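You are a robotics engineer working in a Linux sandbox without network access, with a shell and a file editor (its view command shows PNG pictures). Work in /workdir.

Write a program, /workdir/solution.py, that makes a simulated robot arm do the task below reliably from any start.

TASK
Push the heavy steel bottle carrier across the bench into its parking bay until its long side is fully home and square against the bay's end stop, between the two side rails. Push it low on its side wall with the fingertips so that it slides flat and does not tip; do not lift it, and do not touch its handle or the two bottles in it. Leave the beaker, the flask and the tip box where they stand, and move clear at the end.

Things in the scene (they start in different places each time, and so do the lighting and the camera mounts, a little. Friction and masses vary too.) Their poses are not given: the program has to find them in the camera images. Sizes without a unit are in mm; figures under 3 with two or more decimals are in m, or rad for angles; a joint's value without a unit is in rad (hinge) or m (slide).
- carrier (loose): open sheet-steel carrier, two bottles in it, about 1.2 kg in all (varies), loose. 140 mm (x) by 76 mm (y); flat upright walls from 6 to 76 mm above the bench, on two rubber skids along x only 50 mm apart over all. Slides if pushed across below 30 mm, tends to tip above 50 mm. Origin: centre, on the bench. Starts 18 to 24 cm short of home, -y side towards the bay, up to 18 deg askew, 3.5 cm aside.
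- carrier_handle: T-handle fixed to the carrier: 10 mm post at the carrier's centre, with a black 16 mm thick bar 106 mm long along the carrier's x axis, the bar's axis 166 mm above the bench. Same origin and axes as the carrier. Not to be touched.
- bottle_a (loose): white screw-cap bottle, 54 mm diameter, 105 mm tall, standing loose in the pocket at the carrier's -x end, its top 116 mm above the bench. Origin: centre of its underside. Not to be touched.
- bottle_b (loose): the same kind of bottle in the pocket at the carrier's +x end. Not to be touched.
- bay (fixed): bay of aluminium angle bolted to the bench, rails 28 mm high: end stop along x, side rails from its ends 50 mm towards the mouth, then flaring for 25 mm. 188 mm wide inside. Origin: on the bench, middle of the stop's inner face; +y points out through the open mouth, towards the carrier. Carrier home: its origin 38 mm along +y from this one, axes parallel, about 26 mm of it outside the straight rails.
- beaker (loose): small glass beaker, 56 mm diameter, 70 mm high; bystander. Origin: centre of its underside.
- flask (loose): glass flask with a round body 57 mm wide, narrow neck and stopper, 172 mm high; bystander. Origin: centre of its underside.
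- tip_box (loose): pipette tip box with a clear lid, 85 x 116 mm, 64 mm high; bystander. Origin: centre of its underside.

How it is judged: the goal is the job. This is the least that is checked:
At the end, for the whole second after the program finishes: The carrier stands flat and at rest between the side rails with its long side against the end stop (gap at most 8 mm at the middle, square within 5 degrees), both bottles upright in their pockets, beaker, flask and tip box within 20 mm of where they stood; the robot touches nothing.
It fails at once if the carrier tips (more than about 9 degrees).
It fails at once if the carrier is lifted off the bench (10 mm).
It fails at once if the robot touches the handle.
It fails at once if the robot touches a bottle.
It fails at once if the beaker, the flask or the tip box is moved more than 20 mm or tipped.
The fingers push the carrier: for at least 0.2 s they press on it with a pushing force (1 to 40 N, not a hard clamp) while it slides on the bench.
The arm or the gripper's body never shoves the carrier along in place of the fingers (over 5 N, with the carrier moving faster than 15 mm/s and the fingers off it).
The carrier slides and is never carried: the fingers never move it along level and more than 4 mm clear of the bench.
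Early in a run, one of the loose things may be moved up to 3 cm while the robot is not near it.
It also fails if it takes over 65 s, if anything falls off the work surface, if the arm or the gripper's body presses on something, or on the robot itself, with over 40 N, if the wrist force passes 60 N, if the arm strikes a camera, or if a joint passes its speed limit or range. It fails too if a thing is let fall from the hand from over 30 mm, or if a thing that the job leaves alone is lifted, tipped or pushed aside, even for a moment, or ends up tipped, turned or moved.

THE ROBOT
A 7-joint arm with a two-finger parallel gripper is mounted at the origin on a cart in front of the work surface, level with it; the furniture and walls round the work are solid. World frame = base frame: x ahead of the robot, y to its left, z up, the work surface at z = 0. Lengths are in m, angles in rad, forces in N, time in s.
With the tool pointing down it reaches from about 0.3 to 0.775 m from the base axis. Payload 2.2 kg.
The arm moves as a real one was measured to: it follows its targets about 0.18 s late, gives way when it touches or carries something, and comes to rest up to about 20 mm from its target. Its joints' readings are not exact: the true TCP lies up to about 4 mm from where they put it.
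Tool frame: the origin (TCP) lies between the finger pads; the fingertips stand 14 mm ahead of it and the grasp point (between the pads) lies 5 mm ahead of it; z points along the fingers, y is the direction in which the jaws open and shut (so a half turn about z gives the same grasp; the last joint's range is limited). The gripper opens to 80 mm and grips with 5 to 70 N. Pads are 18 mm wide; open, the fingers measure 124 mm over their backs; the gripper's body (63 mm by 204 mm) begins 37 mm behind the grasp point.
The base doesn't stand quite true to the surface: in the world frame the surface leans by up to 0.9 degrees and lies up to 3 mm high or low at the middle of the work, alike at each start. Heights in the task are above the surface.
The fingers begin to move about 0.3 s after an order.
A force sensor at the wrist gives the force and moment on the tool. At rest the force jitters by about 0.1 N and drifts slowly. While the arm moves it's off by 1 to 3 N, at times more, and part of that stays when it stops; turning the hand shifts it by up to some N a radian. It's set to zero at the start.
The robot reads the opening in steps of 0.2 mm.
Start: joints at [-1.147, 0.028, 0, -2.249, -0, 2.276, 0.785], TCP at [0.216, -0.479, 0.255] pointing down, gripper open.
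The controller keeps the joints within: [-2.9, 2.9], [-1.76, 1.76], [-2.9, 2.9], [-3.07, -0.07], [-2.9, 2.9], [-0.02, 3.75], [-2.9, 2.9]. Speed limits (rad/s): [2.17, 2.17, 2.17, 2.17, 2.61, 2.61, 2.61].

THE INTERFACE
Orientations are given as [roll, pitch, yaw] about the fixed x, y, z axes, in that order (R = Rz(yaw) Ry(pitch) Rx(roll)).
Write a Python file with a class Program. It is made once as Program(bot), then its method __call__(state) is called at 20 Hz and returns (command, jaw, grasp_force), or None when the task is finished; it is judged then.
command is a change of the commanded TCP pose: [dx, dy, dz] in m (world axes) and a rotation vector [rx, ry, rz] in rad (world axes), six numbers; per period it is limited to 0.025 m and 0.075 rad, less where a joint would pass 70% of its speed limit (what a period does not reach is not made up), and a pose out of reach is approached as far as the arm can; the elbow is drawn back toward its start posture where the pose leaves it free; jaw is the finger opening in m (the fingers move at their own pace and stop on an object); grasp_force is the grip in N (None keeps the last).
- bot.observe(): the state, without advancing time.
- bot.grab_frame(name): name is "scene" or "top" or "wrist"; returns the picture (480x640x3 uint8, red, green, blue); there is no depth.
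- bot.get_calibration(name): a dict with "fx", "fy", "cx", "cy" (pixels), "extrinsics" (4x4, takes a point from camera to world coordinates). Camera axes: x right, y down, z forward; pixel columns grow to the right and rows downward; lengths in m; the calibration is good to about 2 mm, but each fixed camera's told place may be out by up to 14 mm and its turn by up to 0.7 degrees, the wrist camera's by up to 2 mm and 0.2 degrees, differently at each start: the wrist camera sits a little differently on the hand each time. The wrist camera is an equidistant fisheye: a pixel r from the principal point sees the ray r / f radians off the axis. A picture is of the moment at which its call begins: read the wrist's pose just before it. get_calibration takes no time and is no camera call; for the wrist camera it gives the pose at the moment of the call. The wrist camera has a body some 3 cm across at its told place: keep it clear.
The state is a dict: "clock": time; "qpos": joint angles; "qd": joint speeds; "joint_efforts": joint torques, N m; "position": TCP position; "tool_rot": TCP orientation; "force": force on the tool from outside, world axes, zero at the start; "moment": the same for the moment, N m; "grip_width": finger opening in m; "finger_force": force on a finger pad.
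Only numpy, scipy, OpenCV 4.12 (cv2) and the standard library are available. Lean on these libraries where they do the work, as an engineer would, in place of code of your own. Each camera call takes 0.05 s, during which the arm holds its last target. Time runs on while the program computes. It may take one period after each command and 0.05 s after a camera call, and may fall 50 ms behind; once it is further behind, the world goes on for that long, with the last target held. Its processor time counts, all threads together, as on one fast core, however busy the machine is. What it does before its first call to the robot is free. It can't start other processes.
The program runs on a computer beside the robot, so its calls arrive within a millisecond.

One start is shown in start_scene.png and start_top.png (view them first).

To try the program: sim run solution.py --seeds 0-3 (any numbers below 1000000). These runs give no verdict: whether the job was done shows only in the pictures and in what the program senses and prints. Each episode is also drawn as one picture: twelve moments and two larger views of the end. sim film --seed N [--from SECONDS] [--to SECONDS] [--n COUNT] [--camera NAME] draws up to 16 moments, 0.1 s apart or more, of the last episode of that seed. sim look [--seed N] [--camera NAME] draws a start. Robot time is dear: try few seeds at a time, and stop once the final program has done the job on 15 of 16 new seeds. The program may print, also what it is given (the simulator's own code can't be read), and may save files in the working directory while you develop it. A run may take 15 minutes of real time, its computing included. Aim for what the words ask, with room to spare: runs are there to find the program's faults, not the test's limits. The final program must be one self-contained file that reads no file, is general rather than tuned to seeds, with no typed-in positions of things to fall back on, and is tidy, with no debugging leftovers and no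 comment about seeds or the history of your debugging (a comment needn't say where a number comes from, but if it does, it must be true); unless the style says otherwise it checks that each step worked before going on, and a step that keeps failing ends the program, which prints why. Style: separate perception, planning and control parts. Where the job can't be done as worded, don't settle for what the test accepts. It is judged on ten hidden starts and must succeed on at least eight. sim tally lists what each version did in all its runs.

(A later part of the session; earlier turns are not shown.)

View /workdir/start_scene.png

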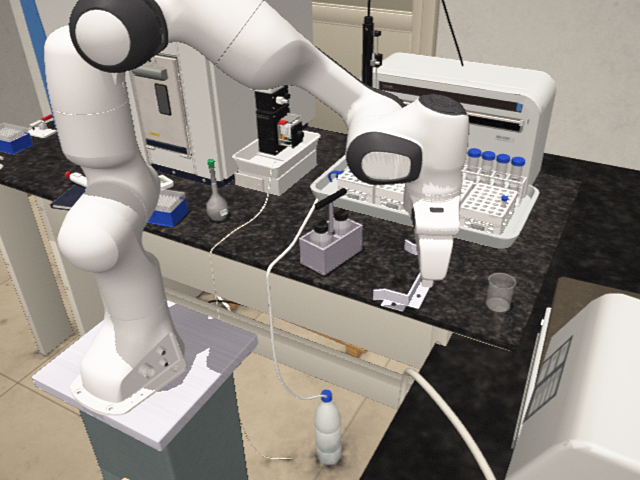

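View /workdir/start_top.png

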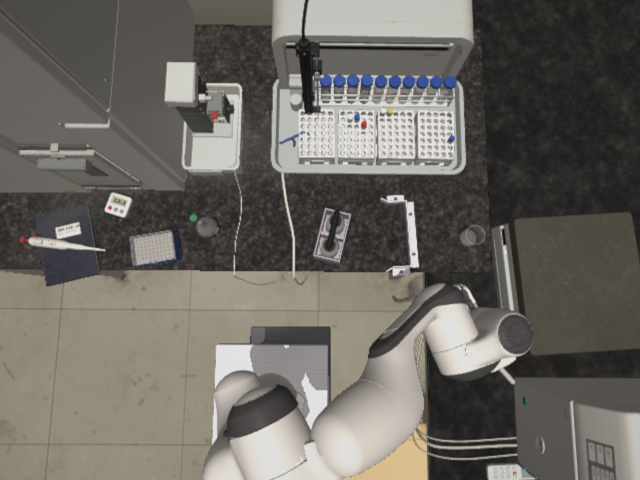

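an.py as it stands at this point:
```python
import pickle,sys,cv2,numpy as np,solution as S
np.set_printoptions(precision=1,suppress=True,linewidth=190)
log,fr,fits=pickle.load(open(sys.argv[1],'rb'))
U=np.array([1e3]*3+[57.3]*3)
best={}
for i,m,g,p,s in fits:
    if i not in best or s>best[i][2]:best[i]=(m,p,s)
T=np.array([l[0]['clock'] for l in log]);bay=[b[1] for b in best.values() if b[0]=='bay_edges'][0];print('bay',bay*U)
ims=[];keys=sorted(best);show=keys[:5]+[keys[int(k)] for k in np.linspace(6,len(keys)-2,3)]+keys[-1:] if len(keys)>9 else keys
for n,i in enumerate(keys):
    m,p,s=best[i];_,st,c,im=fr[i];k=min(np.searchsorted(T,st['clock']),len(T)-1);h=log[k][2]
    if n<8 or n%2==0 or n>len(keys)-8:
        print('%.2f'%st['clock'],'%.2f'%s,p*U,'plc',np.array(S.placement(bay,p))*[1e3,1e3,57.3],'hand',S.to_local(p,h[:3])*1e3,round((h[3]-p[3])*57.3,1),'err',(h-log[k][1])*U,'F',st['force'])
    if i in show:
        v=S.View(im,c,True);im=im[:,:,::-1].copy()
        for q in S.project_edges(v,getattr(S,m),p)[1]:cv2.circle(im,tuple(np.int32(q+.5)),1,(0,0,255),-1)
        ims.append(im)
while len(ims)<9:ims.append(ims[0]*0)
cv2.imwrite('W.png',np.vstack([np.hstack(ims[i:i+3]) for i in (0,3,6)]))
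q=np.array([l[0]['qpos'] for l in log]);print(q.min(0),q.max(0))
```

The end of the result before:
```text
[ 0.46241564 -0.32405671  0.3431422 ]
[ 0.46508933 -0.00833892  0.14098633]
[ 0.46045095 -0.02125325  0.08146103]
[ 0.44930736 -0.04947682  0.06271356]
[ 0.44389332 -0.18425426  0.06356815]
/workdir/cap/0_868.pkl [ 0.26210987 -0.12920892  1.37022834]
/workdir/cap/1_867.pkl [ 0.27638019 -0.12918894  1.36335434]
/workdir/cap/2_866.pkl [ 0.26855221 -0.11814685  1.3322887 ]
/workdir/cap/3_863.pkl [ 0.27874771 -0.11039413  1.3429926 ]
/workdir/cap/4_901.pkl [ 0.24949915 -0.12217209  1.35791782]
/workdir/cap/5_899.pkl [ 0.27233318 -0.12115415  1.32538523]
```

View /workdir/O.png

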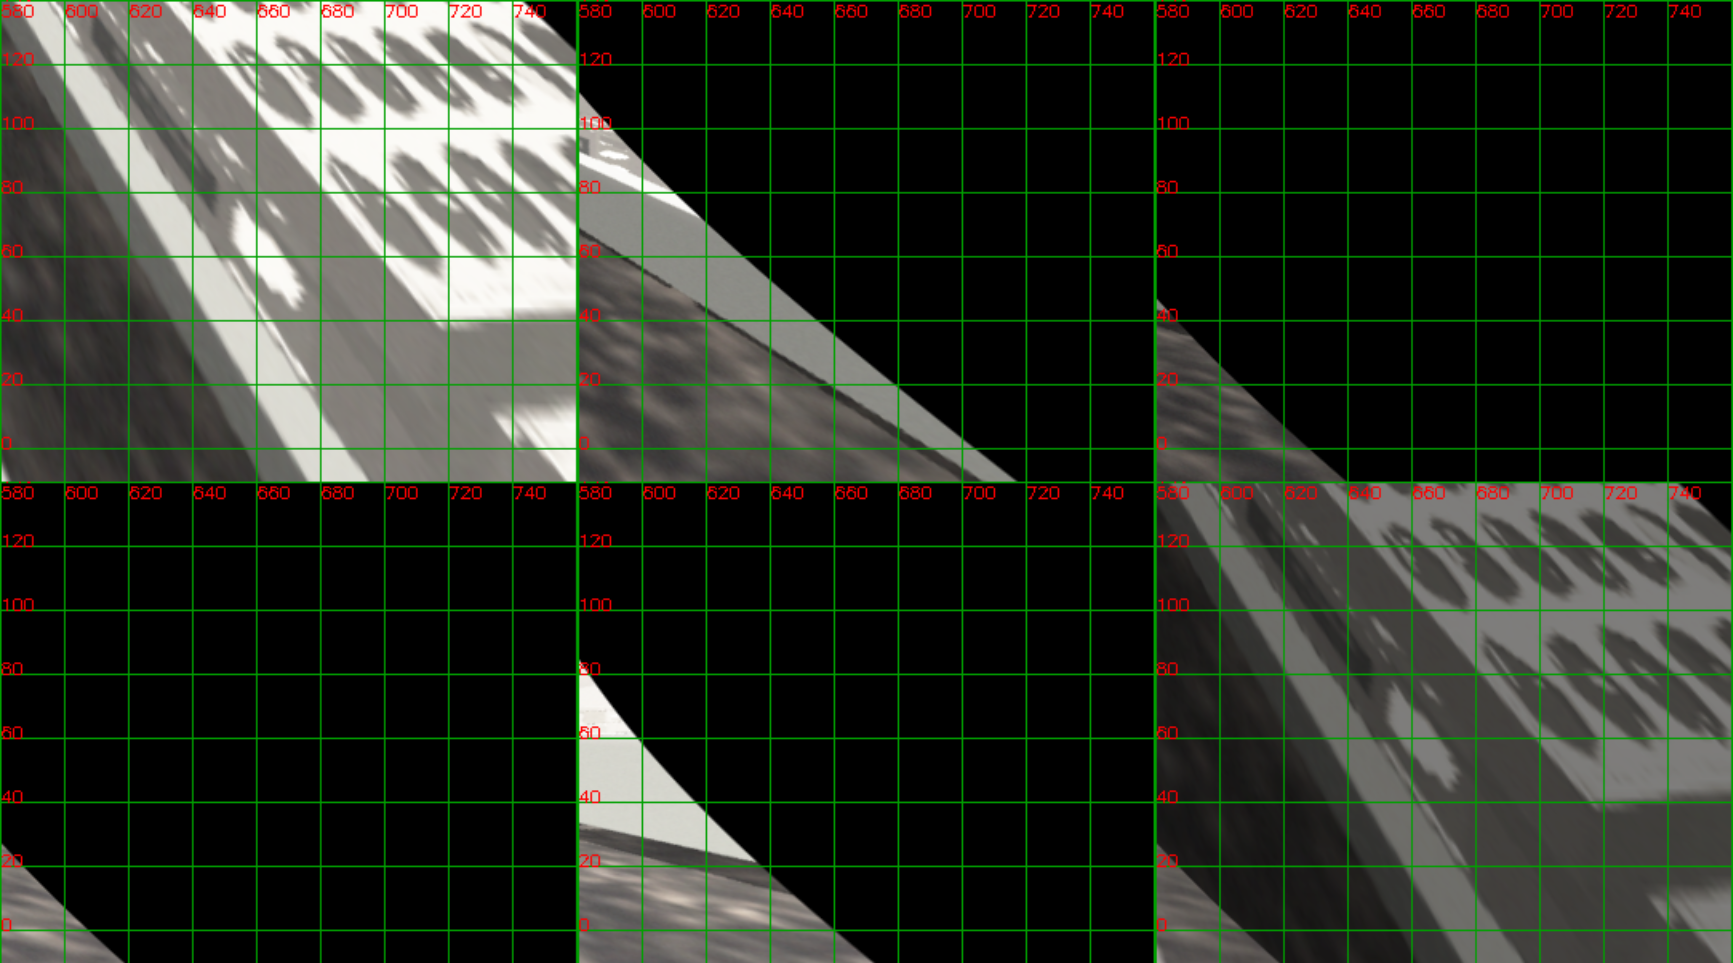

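```bash
cd /workdir; cat solution.py tail.py > dev.py; sim run dev.py --seeds 0,2 | tee out.txt; for f in $(grep -o 'rec/.*pkl' out.txt); do python3 an.py $f; done
```

```text
seed 0: ran (30.52 s, 0.47 s of it while the program computed)
  peaks (forces smoothed over 0.04 s; joint_speed as a share of its limit): {'wrist_N': 20.18, 'joint_speed': 0.72}
  printed:
    felt the end stop; gap 0.0 mm, skew -0.5 deg, -1.4 mm aside
    The carrier is home.
    rec/1209.pkl
seed 2: ran (29.8 s, 0.4 s of it while the program computed)
  peaks (forces smoothed over 0.04 s; joint_speed as a share of its limit): {'wrist_N': 17.78, 'joint_speed': 0.71}
  printed:
    felt the end stop; gap -0.6 mm, skew -0.1 deg, -0.6 mm aside
    The carrier is home.
    rec/1210.pkl
seed 0 drawn, picture: /workdir/pics/film_10_0.png
seed 2 drawn, picture: /workdir/pics/film_10_2.png
2 run
bay [ 484.5 -454.6    5.5   -9.9    0.1   -0. ]
4.16 0.76 [ 484.5 -454.6    5.5   -9.9    0.1   -0. ] plc [  0. -38.   0.] hand [ 10.7  65.8 244.2] -0.3 err [-1.4 -1.1 -0.4 -1.   0.1 -0. ] F [ -5.5 -10.1  -0.3]
6.86 0.93 [ 551.2 -187.     1.1   -2.1    0.1   -0.5] plc [ 24.7 237.4   7.9] hand [-16.8  37.1 248.3] -1.2 err [-2.5 -4.8 -0.9 -0.2  0.   0. ] F [ -5.  -10.4  -0.2]
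9.90 0.83 [ 556.3 -175.3    4.3   -2.1   -0.3   -1.1] plc [ 27.8 249.9   7.8] hand [  0.1  73.8 100. ] 0.4 err [ 4.2 -1.5  2.6  0.4  0.7  0.2] F [ -5.4 -10.1   1.8]
11.29 0.98 [ 552.8 -178.6    1.1   -2.1   -0.3   -1.1] plc [ 24.8 246.    7.8] hand [ 3.1 66.9 43.4] -0.2 err [-0.2  0.4 -2.9 -0.3 -0.1 -0.3] F [ -5.7 -10.4   1.3]
12.69 0.86 [ 552.3 -178.2    1.2   -1.9   -0.3   -1. ] plc [ 24.5 246.4   8. ] hand [-0.7 46.5 24.7] -0.2 err [-1.3  1.  -0.3  0.1  0.  -0.1] F [ -5.1 -10.1   1.7]
12.89 0.88 [ 552.3 -178.3    1.1   -1.9   -0.3   -1. ] plc [ 24.4 246.3   8. ] hand [-0.  47.1 25.5] 0.1 err [-0.6  3.9  0.5  0.3  0.2 -0. ] F [-5.  -9.9  1.7]
13.09 0.86 [ 552.5 -178.3    1.    -1.9   -0.3   -1. ] plc [ 24.6 246.3   8. ] hand [ 0.1 44.7 26.3] -0.1 err [-0.3  3.9  1.3  0.2  0.2  0.1] F [-4.8 -9.8  1.8]
13.29 0.83 [ 552.6 -178.4    0.9   -1.8   -0.3   -1. ] plc [ 24.8 246.2   8.1] hand [ 0.1 41.2 27. ] -0.3 err [-0.2  2.7  1.9 -0.   0.1  0.3] F [ -5.2 -10.3   1.5]
13.49 0.84 [ 552.6 -178.4    0.9   -1.9   -0.3   -1. ] plc [ 24.7 246.2   8. ] hand [-0.3 38.7 26.4] -0.4 err [-0.7  2.6  1.3 -0.2  0.1  0.4] F [-5.7 -9.6  2. ]
13.89 0.80 [ 552.5 -178.5    0.9   -1.8   -0.3   -1. ] plc [ 24.8 246.1   8.1] hand [ 0.1 38.1 26.1] -0.5 err [-0.2  3.8 -0.1 -0.2 -0.2  0.5] F [-6.6 -7.1  3.5]
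14.29 0.80 [ 552.5 -178.7    0.9   -1.8   -0.3   -1. ] plc [ 24.8 245.9   8.1] hand [ 0.3 37.8 26.1] -0.5 err [-0.1  3.9 -0.8 -0.2 -0.3  0.5] F [-8.3 -4.4  4.5]
14.69 0.80 [ 552.5 -178.8    0.9   -1.8   -0.3   -1. ] plc [ 24.8 245.8   8.2] hand [ 0.4 37.5 26.2] -0.4 err [ 0.   3.9 -1.1  0.  -0.3  0.1] F [-10.4  -2.    4.8]
15.09 0.79 [ 552.8 -179.6    0.9   -2.2   -0.3   -1. ] plc [ 25.  245.    7.7] hand [ 0.3 37.4 26.2] 0.1 err [ 0.5  3.7 -0.9  0.1 -0.4  0.1] F [-8.8 -0.5  3.6]
15.49 0.82 [ 553.  -182.4    1.    -2.3   -0.3   -1. ] plc [ 25.6 242.3   7.7] hand [ 0.1 37.3 26.3] 0.2 err [ 0.7  3.4  0.   0.4 -0.5  0.2] F [-5.8 -0.9  2. ]
15.89 0.81 [ 553.2 -187.3    1.    -2.7   -0.3   -1. ] plc [ 26.4 237.5   7.3] hand [ 0.1 37.3 26.3] -0.4 err [ 1.2  3.9  0.3  1.8 -0.5  0.2] F [-5.6 -0.2  2.7]
16.29 0.79 [ 553.  -194.2    1.1   -5.8   -0.3   -1. ] plc [ 25.3 230.4   4.1] hand [-0.1 37.5 26.3] -0.4 err [ 3.3  4.2  0.2  2.4 -0.4  0.4] F [-4.2 -0.4  2.6]
16.69 0.85 [ 551.1 -203.1    1.3   -9.7   -0.3   -1. ] plc [ 22.3 221.2   0.2] hand [-0.4 37.5 26.4] -0.4 err [5.7 5.5 0.4 2.3 0.3 0.2] F [-3.1 -0.2  2.2]
17.09 0.85 [ 546.9 -211.9    1.4  -13.2   -0.3   -1. ] plc [ 17.5 211.9  -3.2] hand [-0.7 37.4 26.4] -0.0 err [6.9 5.9 0.4 1.5 0.2 0.3] F [-1.1 -0.6  3. ]
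17.49 0.84 [ 541.2 -224.2    1.6  -15.2   -0.3   -1. ] plc [ 12.7 198.9  -5.3] hand [-0.6 37.3 26.4] 0.4 err [7.5 6.3 0.2 0.3 0.3 0.3] F [-2.2 -0.   2.4]
17.89 0.85 [ 533.9 -238.9    1.8  -15.5   -0.3   -1. ] plc [  7.8 183.2  -5.5] hand [-0.7 37.3 26.4] 0.2 err [ 5.6  6.7  0.1 -0.5  0.9 -0.3] F [-1.2  0.6  3.4]
18.29 0.85 [ 530.7 -246.6    1.6  -15.3   -0.4   -1. ] plc [  6.1 175.   -5.3] hand [-0.5 37.2 26.2] 0.5 err [ 5.8  7.3 -1.8 -0.7 -0.1  0.1] F [-1.1  2.3  6.3]
18.69 0.89 [ 522.8 -263.9    1.7  -14.    -0.4   -1. ] plc [  2.1 156.5  -4.1] hand [-0.5 37.4 26.4] 0.1 err [ 2.1  7.2 -1.4 -0.6 -0.  -0.2] F [-1.6  0.3  3.5]
19.09 0.89 [ 515.4 -279.     1.9  -13.    -0.4   -1. ] plc [ -1.9 140.3  -3.1] hand [-0.4 37.4 26.6] -0.2 err [-1.3  8.5 -0.  -0.6  0.  -0.4] F [-2.2 -1.1  1.5]
19.49 0.89 [ 509.9 -293.     1.9  -12.5   -0.4   -1. ] plc [ -4.6 125.6  -2.6] hand [-0.2 37.5 26.7] -0.2 err [-3.2  8.9  1.  -0.7 -0.2 -0.4] F [-2.9 -1.2  1. ]
19.89 0.89 [ 507.6 -303.3    1.9  -12.3   -0.4   -1. ] plc [ -5.  115.1  -2.4] hand [-0.1 37.4 26.5] 0.1 err [-2.9  9.2  0.5 -0.7 -0.4 -0.2] F [-4.   0.1  2.3]
20.29 0.92 [ 504.9 -316.3    2.   -11.9   -0.4   -1. ] plc [ -5.1 101.8  -2. ] hand [ 0.1 37.3 26.5] 0.2 err [-2.8  8.9  0.1 -0.6 -0.4 -0.2] F [-4.8  0.6  3.1]
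20.69 0.92 [ 504.2 -330.5    2.   -11.8   -0.4   -1. ] plc [-3.2 87.7 -1.8] hand [ 0.2 37.4 26.4] 0.6 err [-0.7  8.3 -0.2 -0.5 -0.  -0.1] F [-5.2  1.1  3.2]
21.09 0.89 [ 503.9 -345.4    2.1  -11.    -0.4   -1. ] plc [-0.5 73.  -1.1] hand [ 0.3 37.3 26.4] 0.5 err [ 1.4  7.9 -0.4 -0.1  0.1 -0.1] F [-5.1  0.7  3.3]
21.49 0.79 [ 503.  -360.2    2.2  -10.2   -0.4   -1. ] plc [ 1.7 58.2 -0.3] hand [ 0.1 37.4 26.5] 0.2 err [ 2.6  7.7 -0.2  0.3  0.2 -0. ] F [-5.1  0.6  2.4]
21.89 0.79 [ 501.  -374.2    2.3   -9.5   -0.4   -1. ] plc [ 2.6 44.   0.4] hand [ 0.3 37.3 26.5] -0.1 err [ 2.9  7.7  0.1  0.5  0.2 -0. ] F [-4.  -0.2  2.7]
22.29 0.81 [ 498.5 -387.8    2.4   -9.6   -0.4   -1. ] plc [ 2.4 30.2  0.4] hand [ 0.2 37.2 26.5] -0.3 err [ 2.7  6.9  0.2  0.2  0.1 -0. ] F [-3.8  0.3  2.5]
22.69 0.79 [ 495.9 -398.5    2.5   -9.6   -0.4   -0.9] plc [ 1.8 19.2  0.3] hand [ 0.3 37.1 26.4] -0.4 err [ 1.9  5.1  0.1  0.  -0.   0. ] F [-3.5  0.   2.8]
22.89 0.82 [ 495.1 -402.2    2.6   -9.6   -0.4   -0.9] plc [ 1.6 15.4  0.3] hand [ 0.3 37.  26.3] -0.4 err [ 1.6  4.2  0.1 -0.  -0.   0. ] F [-3.1  0.9  3. ]
23.09 0.84 [ 494.4 -405.4    2.6   -9.6   -0.4   -0.9] plc [ 1.5 12.2  0.3] hand [ 0.3 37.  26.3] -0.4 err [ 1.3  3.6 -0.  -0.  -0.   0. ] F [-3.4 -0.1  3.1]
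23.29 0.81 [ 493.8 -408.1    2.6   -9.5   -0.4   -0.9] plc [1.4 9.4 0.4] hand [ 0.3 36.9 26.3] -0.5 err [ 1.1  3.4 -0.  -0.  -0.   0. ] F [-4.6  2.4  3.8]
23.49 0.82 [ 493.8 -408.1    2.7   -9.5   -0.4   -0.9] plc [1.4 9.4 0.4] hand [ 0.5 36.7 26.2] -0.4 err [ 1.4  3.8 -0.9  0.1 -0.1 -0. ] F [-8.1  7.3  6.3]
23.69 0.79 [ 493.7 -408.2    2.6   -9.4   -0.4   -0.9] plc [1.3 9.3 0.5] hand [ 0.7 36.7 26.2] -0.4 err [ 1.4  3.7 -1.9  0.1 -0.3 -0. ] F [-8.8  8.3  7. ]
28.09 0.88 [ 490.1 -417.     3.4  -10.4   -0.3   -1.1] plc [-1.4  0.  -0.5] hand [  4.4  28.6 250.7] 2.0 err [2.3 3.7 3.5 1.  1.1 0.3] F [-4.4 -9.9 -0.3]
[-1.1  0.  -0.7 -2.3 -1.1  2.1 -1.3] [ 0.2  0.8  0.2 -1.8  0.1  3.1  0.8]
bay [ 466.3 -451.7    4.6   -8.8    0.1   -0.2]
4.21 0.99 [ 466.3 -451.7    4.6   -8.8    0.1   -0.2] plc [  0. -38.   0.] hand [ 15.7  70.6 245.3] 0.9 err [-1.2 -0.8 -0.3 -1.   0.1 -0. ] F [-2.1  1.7  0.4]
6.82 0.98 [ 509.4 -191.2   -0.2  -24.2   -0.    -0.6] plc [ -7.3 227.4 -15.5] hand [ -7.5  32.9 249.8] -0.3 err [-3.2 -4.  -0.7  0.3  0.   0.1] F [-1.   1.9  0.2]
9.19 0.63 [ 513.  -183.2    3.5  -25.2   -0.3   -0.9] plc [ -5.6 236.1 -16.5] hand [-0.1 79.5 92.1] 1.4 err [ 1.   0.3 -4.6  0.4  0.1 -0.5] F [-1.1  2.  -1.5]
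10.70 0.96 [ 511.6 -185.     1.3  -25.5   -0.3   -0.9] plc [ -6.9 234.2 -16.7] hand [-1.9 65.5 45.1] 0.3 err [-1.8  1.2 -0.1 -0.  -0.  -0. ] F [-1.   2.7 -0.8]
12.60 0.96 [ 511.2 -184.6    1.1  -25.6   -0.3   -0.9] plc [ -7.4 234.5 -16.8] hand [ 1.8 47.  24.7] -0.4 err [ 1.6  0.5 -0.5 -0.4  0.1  0.4] F [-1.5  1.6 -1.1]
12.80 0.96 [ 511.2 -184.4    1.2  -25.5   -0.4   -0.9] plc [ -7.4 234.6 -16.7] hand [ 1.1 45.9 24.1] -0.5 err [ 1.5  2.2 -1.  -0.5  0.   0.4] F [-1.3  2.1 -0.7]
13.00 0.96 [ 511.2 -184.6    1.1  -25.5   -0.4   -0.9] plc [ -7.3 234.5 -16.7] hand [ 0.7 43.7 23.8] -0.4 err [ 1.3  2.4 -1.4 -0.4  0.   0.3] F [-1.4  1.9 -0.9]
13.20 0.96 [ 511.3 -184.7    1.   -25.4   -0.4   -0.9] plc [ -7.2 234.3 -16.6] hand [ 0.9 40.7 23.7] -0.4 err [ 1.2  1.6 -1.5 -0.2  0.   0.1] F [-1.5  1.9 -0.9]
13.40 0.96 [ 511.2 -184.7    1.   -25.3   -0.4   -0.9] plc [ -7.2 234.4 -16.5] hand [ 1.2 40.1 23.5] -0.2 err [ 2.1  3.2 -1.7  0.  -0.1  0. ] F [-1.5  3.  -0.2]
13.80 0.96 [ 511.2 -184.8    1.   -25.2   -0.4   -0.8] plc [ -7.2 234.2 -16.5] hand [ 1.1 39.5 23.6] 0.1 err [ 2.   3.3  0.2  0.3 -0.2  0.1] F [-0.6  5.3 -0.5]
14.20 0.95 [ 511.1 -184.8    1.   -25.2   -0.4   -0.8] plc [ -7.2 234.2 -16.4] hand [ 1.2 39.2 23.5] 0.0 err [ 2.   3.3  0.5  0.4 -0.4  0.1] F [ 0.8  7.1 -1.1]
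14.60 0.97 [ 509.4 -187.3    1.1  -26.5   -0.4   -0.8] plc [ -9.3 231.7 -17.7] hand [ 1.  38.6 23.8] 1.2 err [ 1.9  2.5  1.4  0.1 -0.3  0.2] F [ 2.3  7.  -2.6]
15.00 0.97 [ 507.7 -189.6    1.   -27.    -0.4   -0.8] plc [-11.  229.3 -18.2] hand [ 1.1 38.4 23.5] 1.8 err [ 2.5  3.6  1.  -1.4 -0.4  0.2] F [ 2.2  8.6 -0.2]
15.40 0.97 [ 507.2 -190.7    1.   -26.3   -0.4   -0.8] plc [-10.9 228.  -17.5] hand [ 1.2 38.5 23.3] 2.7 err [ 2.3  2.9 -0.9 -1.9 -0.5  0.1] F [ 1.8 10.3  3.2]
15.80 0.97 [ 504.  -199.1    1.   -22.6   -0.4   -0.8] plc [-10.4 218.6 -13.8] hand [ 1.4 38.5 23.4] 2.3 err [ 1.3  4.1 -1.3 -2.2  0.1 -0.1] F [ 0.9 10.2  1.7]
16.20 0.95 [ 501.  -209.4    0.9  -18.2   -0.5   -0.8] plc [ -8.9 207.3  -9.5] hand [ 1.6 38.5 23.5] 2.0 err [ 0.3  6.2 -0.8 -2.   0.1 -0.1] F [0.3 9.3 0.5]
16.60 0.97 [ 498.3 -222.3    0.9  -14.3   -0.5   -0.8] plc [ -7.1 193.8  -5.6] hand [ 1.7 38.6 23.8] 1.4 err [-0.8  7.7  0.1 -1.4  0.1 -0.2] F [-0.4  8.  -2.1]
17.00 0.95 [ 494.3 -236.1    1.2  -12.    -0.5   -0.8] plc [ -7.5 179.5  -3.3] hand [ 2.  38.7 24. ] 0.9 err [-2.9  8.9  1.6 -1.   0.1 -0.3] F [-0.6  7.2 -3.8]
17.40 0.97 [ 493.1 -247.1    0.9  -11.2   -0.5   -0.8] plc [ -6.4 168.4  -2.4] hand [ 2.  38.5 23.8] 1.1 err [-2.5  8.9  1.4 -0.8 -0.3 -0.1] F [-1.2  8.9 -1.5]
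17.80 0.95 [ 491.9 -259.4    1.   -10.4   -0.5   -0.8] plc [ -5.2 156.   -1.6] hand [ 2.2 38.5 23.6] 0.9 err [-2.1  8.7  0.9 -0.5 -0.4 -0.1] F [-2.2  9.3  0. ]
18.20 0.95 [ 492.3 -273.2    1.   -10.2   -0.5   -0.8] plc [ -2.5 142.4  -1.4] hand [ 2.3 38.5 23.6] 1.0 err [ 0.4  8.2  0.1 -0.3 -0.1 -0. ] F [-2.1  9.8  0.9]
18.60 0.95 [ 492.4 -287.6    1.1   -9.5   -0.5   -0.7] plc [  0.3 128.2  -0.7] hand [ 2.3 38.5 23.6] 0.8 err [ 2.3  7.8  0.  -0.   0.   0. ] F [-1.8  9.8 -0.1]
19.00 0.97 [ 491.4 -301.6    1.1   -9.    -0.5   -0.7] plc [  1.7 114.3  -0.3] hand [ 2.2 38.5 23.6] 0.5 err [3.  7.8 0.1 0.1 0.  0.1] F [-1.   9.9 -0.3]
19.40 0.97 [ 489.3 -315.5    1.2   -8.8   -0.5   -0.7] plc [  1.9 100.2   0. ] hand [ 2.3 38.5 23.6] 0.2 err [2.8 7.8 0.1 0.2 0.  0.1] F [-0.6  9.4 -0. ]
19.80 0.97 [ 486.5 -329.3    1.3   -8.7   -0.5   -0.7] plc [ 1.3 86.1  0.1] hand [ 2.3 38.5 23.6] 0.1 err [2.1 7.9 0.1 0.2 0.1 0. ] F [-0.3  9.5  0.4]
20.20 0.97 [ 483.5 -343.2    1.4   -8.6   -0.5   -0.7] plc [ 0.5 71.9  0.1] hand [ 2.4 38.4 23.6] 0.0 err [ 1.4  8.   0.1  0.3  0.1 -0. ] F [-0.5  9.9  0.2]
20.60 0.83 [ 481.  -357.1    1.5   -8.6   -0.5   -0.7] plc [ 0.2 57.8  0.2] hand [ 2.3 38.3 23.5] 0.0 err [ 0.9  8.   0.1  0.3  0.1 -0.1] F [-0.4 10.   0.3]
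21.00 0.90 [ 478.7 -371.1    1.6   -8.8   -0.5   -0.7] plc [-0.1 43.6 -0. ] hand [ 2.3 38.3 23.5] 0.0 err [ 1.1  8.1 -0.1  0.   0.  -0.1] F [-0.6 10.   0.7]
21.40 0.93 [ 476.5 -384.8    1.7   -9.    -0.5   -0.7] plc [-0.2 29.7 -0.2] hand [ 2.5 38.1 23.5] 0.1 err [ 1.1  7.1 -0.1 -0.1 -0.  -0. ] F [-0.8  9.6  0.1]
21.80 0.83 [ 476.1 -394.7    2.4   -8.9   -0.5   -0.7] plc [ 0.9 19.8 -0.1] hand [ 1.5 36.7 22.8] 0.1 err [ 0.9  5.1 -0.4 -0.1 -0.  -0. ] F [-0.8  9.5  0.6]
22.00 0.95 [ 474.3 -400.2    1.7   -8.9   -0.5   -0.7] plc [-0.  14.1 -0.1] hand [ 2.5 38.4 23.6] 0.1 err [ 0.8  4.3 -0.3 -0.  -0.  -0. ] F [-0.5  9.1  0.5]
22.20 0.95 [ 473.8 -403.7    1.7   -8.8   -0.5   -0.7] plc [ 0.1 10.6 -0. ] hand [ 2.5 38.4 23.6] -0.0 err [ 0.7  3.6 -0.3 -0.  -0.  -0. ] F [-0.9  9.8  0.7]
22.40 0.95 [ 473.5 -405.6    1.7   -8.7   -0.5   -0.7] plc [0.1 8.7 0.1] hand [ 2.8 38.2 23.5] -0.0 err [ 1.   4.  -0.4  0.  -0.1 -0. ] F [-2.9 12.4  2.5]
22.60 0.97 [ 473.5 -405.7    1.7   -8.8   -0.5   -0.7] plc [ 0.1  8.6 -0. ] hand [ 2.9 38.  23.4] 0.1 err [ 1.2  3.8 -1.4  0.1 -0.2 -0.1] F [-5.6 15.8  4.2]
22.80 0.95 [ 473.7 -406.1    1.8   -8.6   -0.5   -0.7] plc [0.4 8.3 0.2] hand [ 2.9 38.  23.4] -0.1 err [ 1.1  3.6 -2.2  0.1 -0.4 -0.1] F [-5.1 16.2  2.8]
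23.00 0.93 [ 473.8 -406.6    1.7   -8.2   -0.5   -0.7] plc [0.8 7.8 0.5] hand [ 2.9 38.1 23.5] -0.3 err [ 1.1  3.7 -2.   0.2 -0.6 -0.1] F [-5.2 18.1  3. ]
27.45 0.95 [ 471.5 -414.7    1.8   -8.9   -0.4   -0.9] plc [-0.6 -0.6 -0.1] hand [  3.8  27.9 253. ] 1.6 err [1.8 3.3 4.3 0.9 1.4 0.5] F [-2.6  1.5 -0.5]
[-1.1  0.  -0.8 -2.3 -1.1  2.1 -1.4] [ 0.2  0.8  0.2 -1.9  0.1  3.1  0.8]
```

View /workdir/pics/film_10_0.png

View /workdir/W.png

```bash
cd /workdir; sim film --seed 0 --from 15.5 --to 19 --n 6 --camera scene
```

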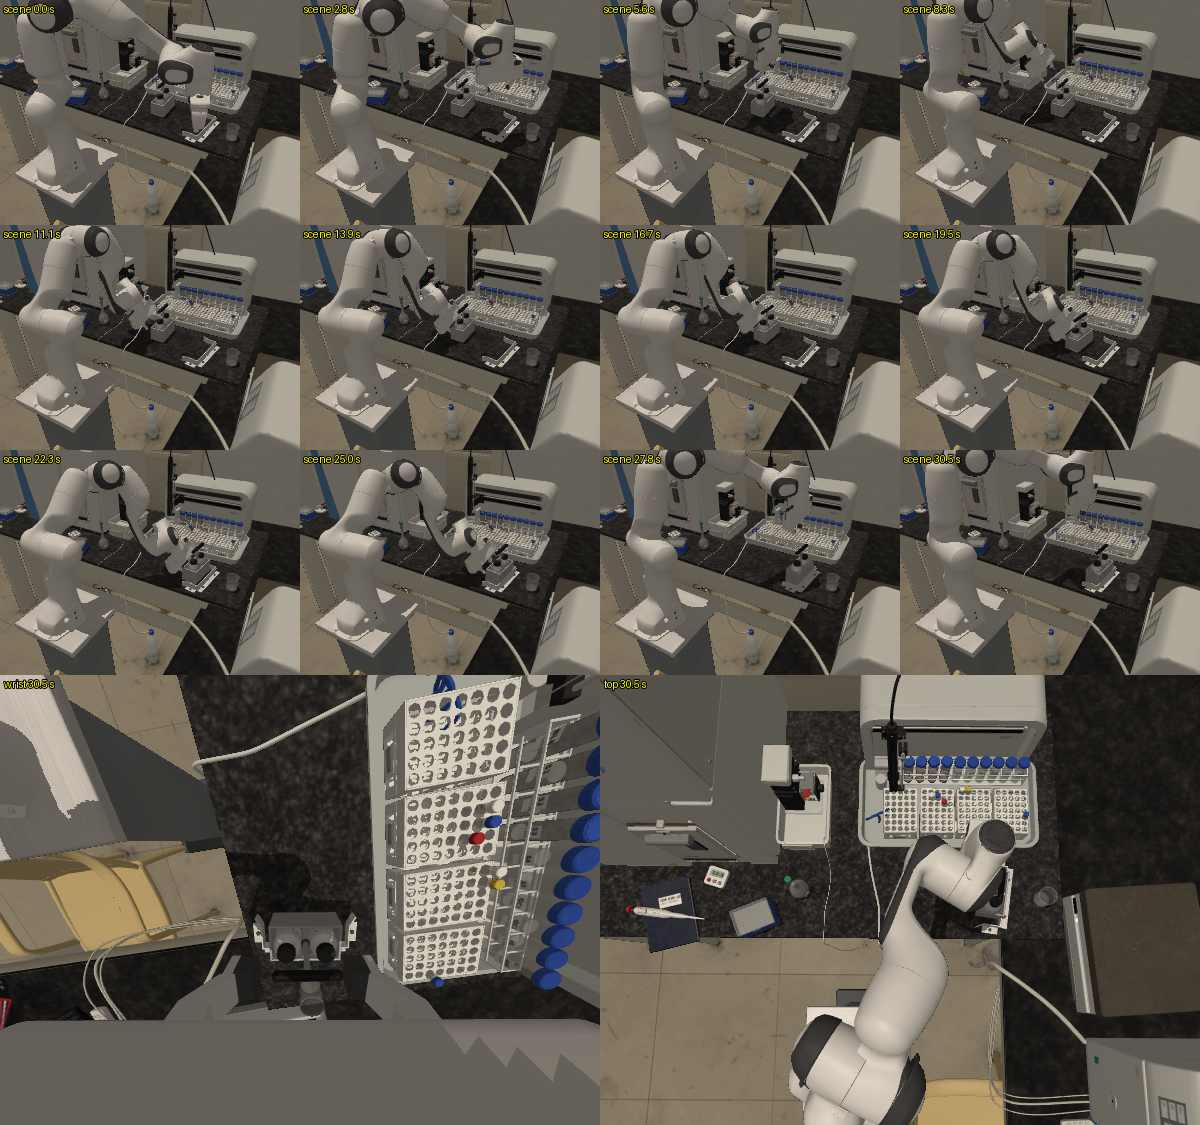

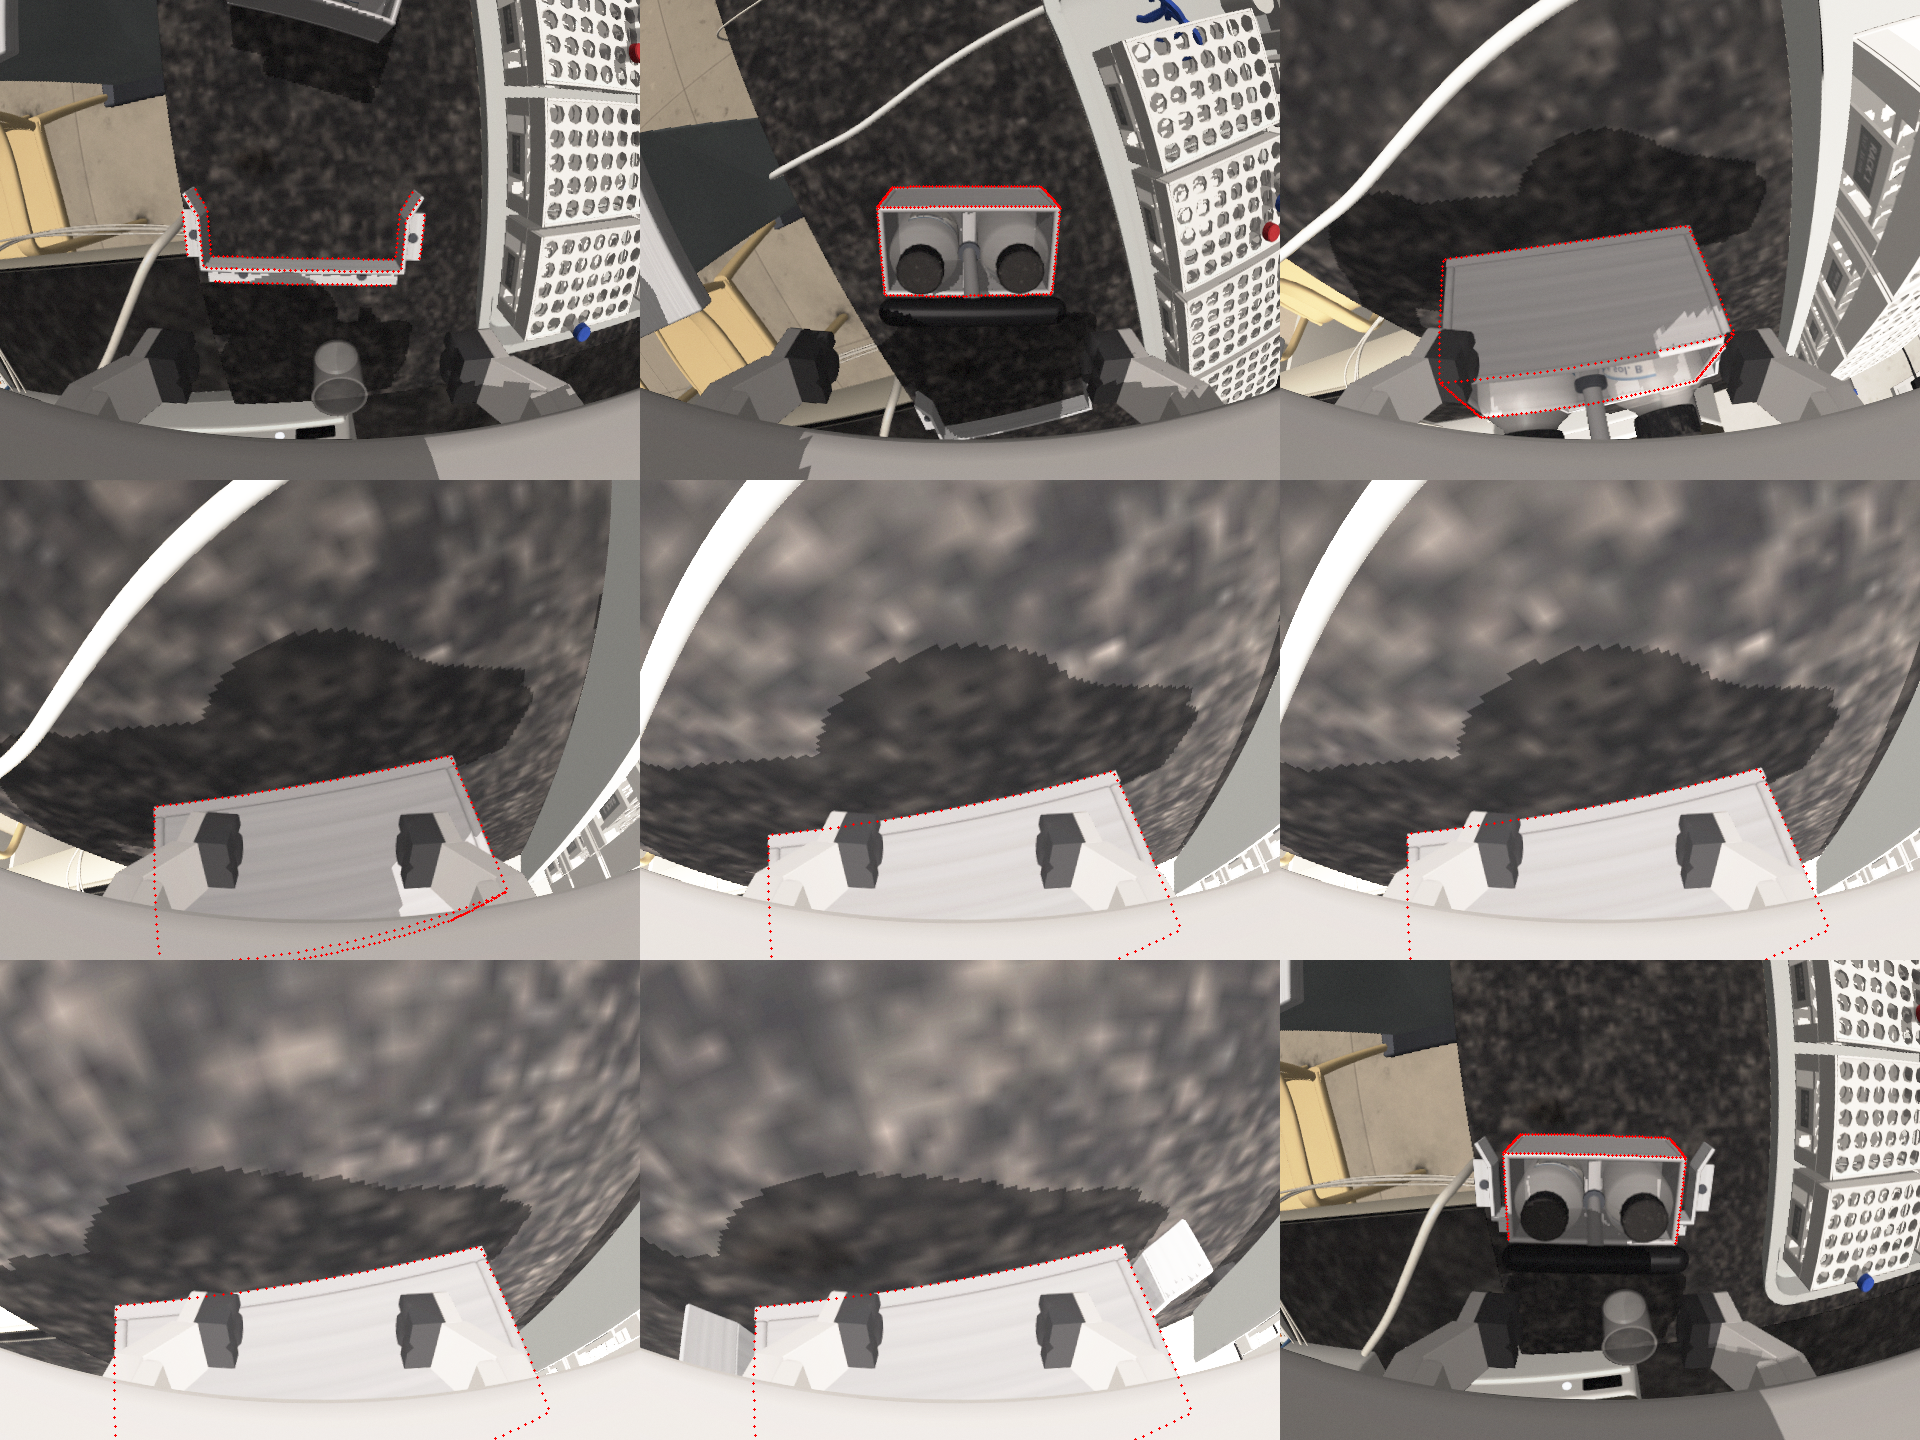

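```text
picture: /workdir/pics/part_0_0.png
```

View /workdir/pics/part_0_0.png

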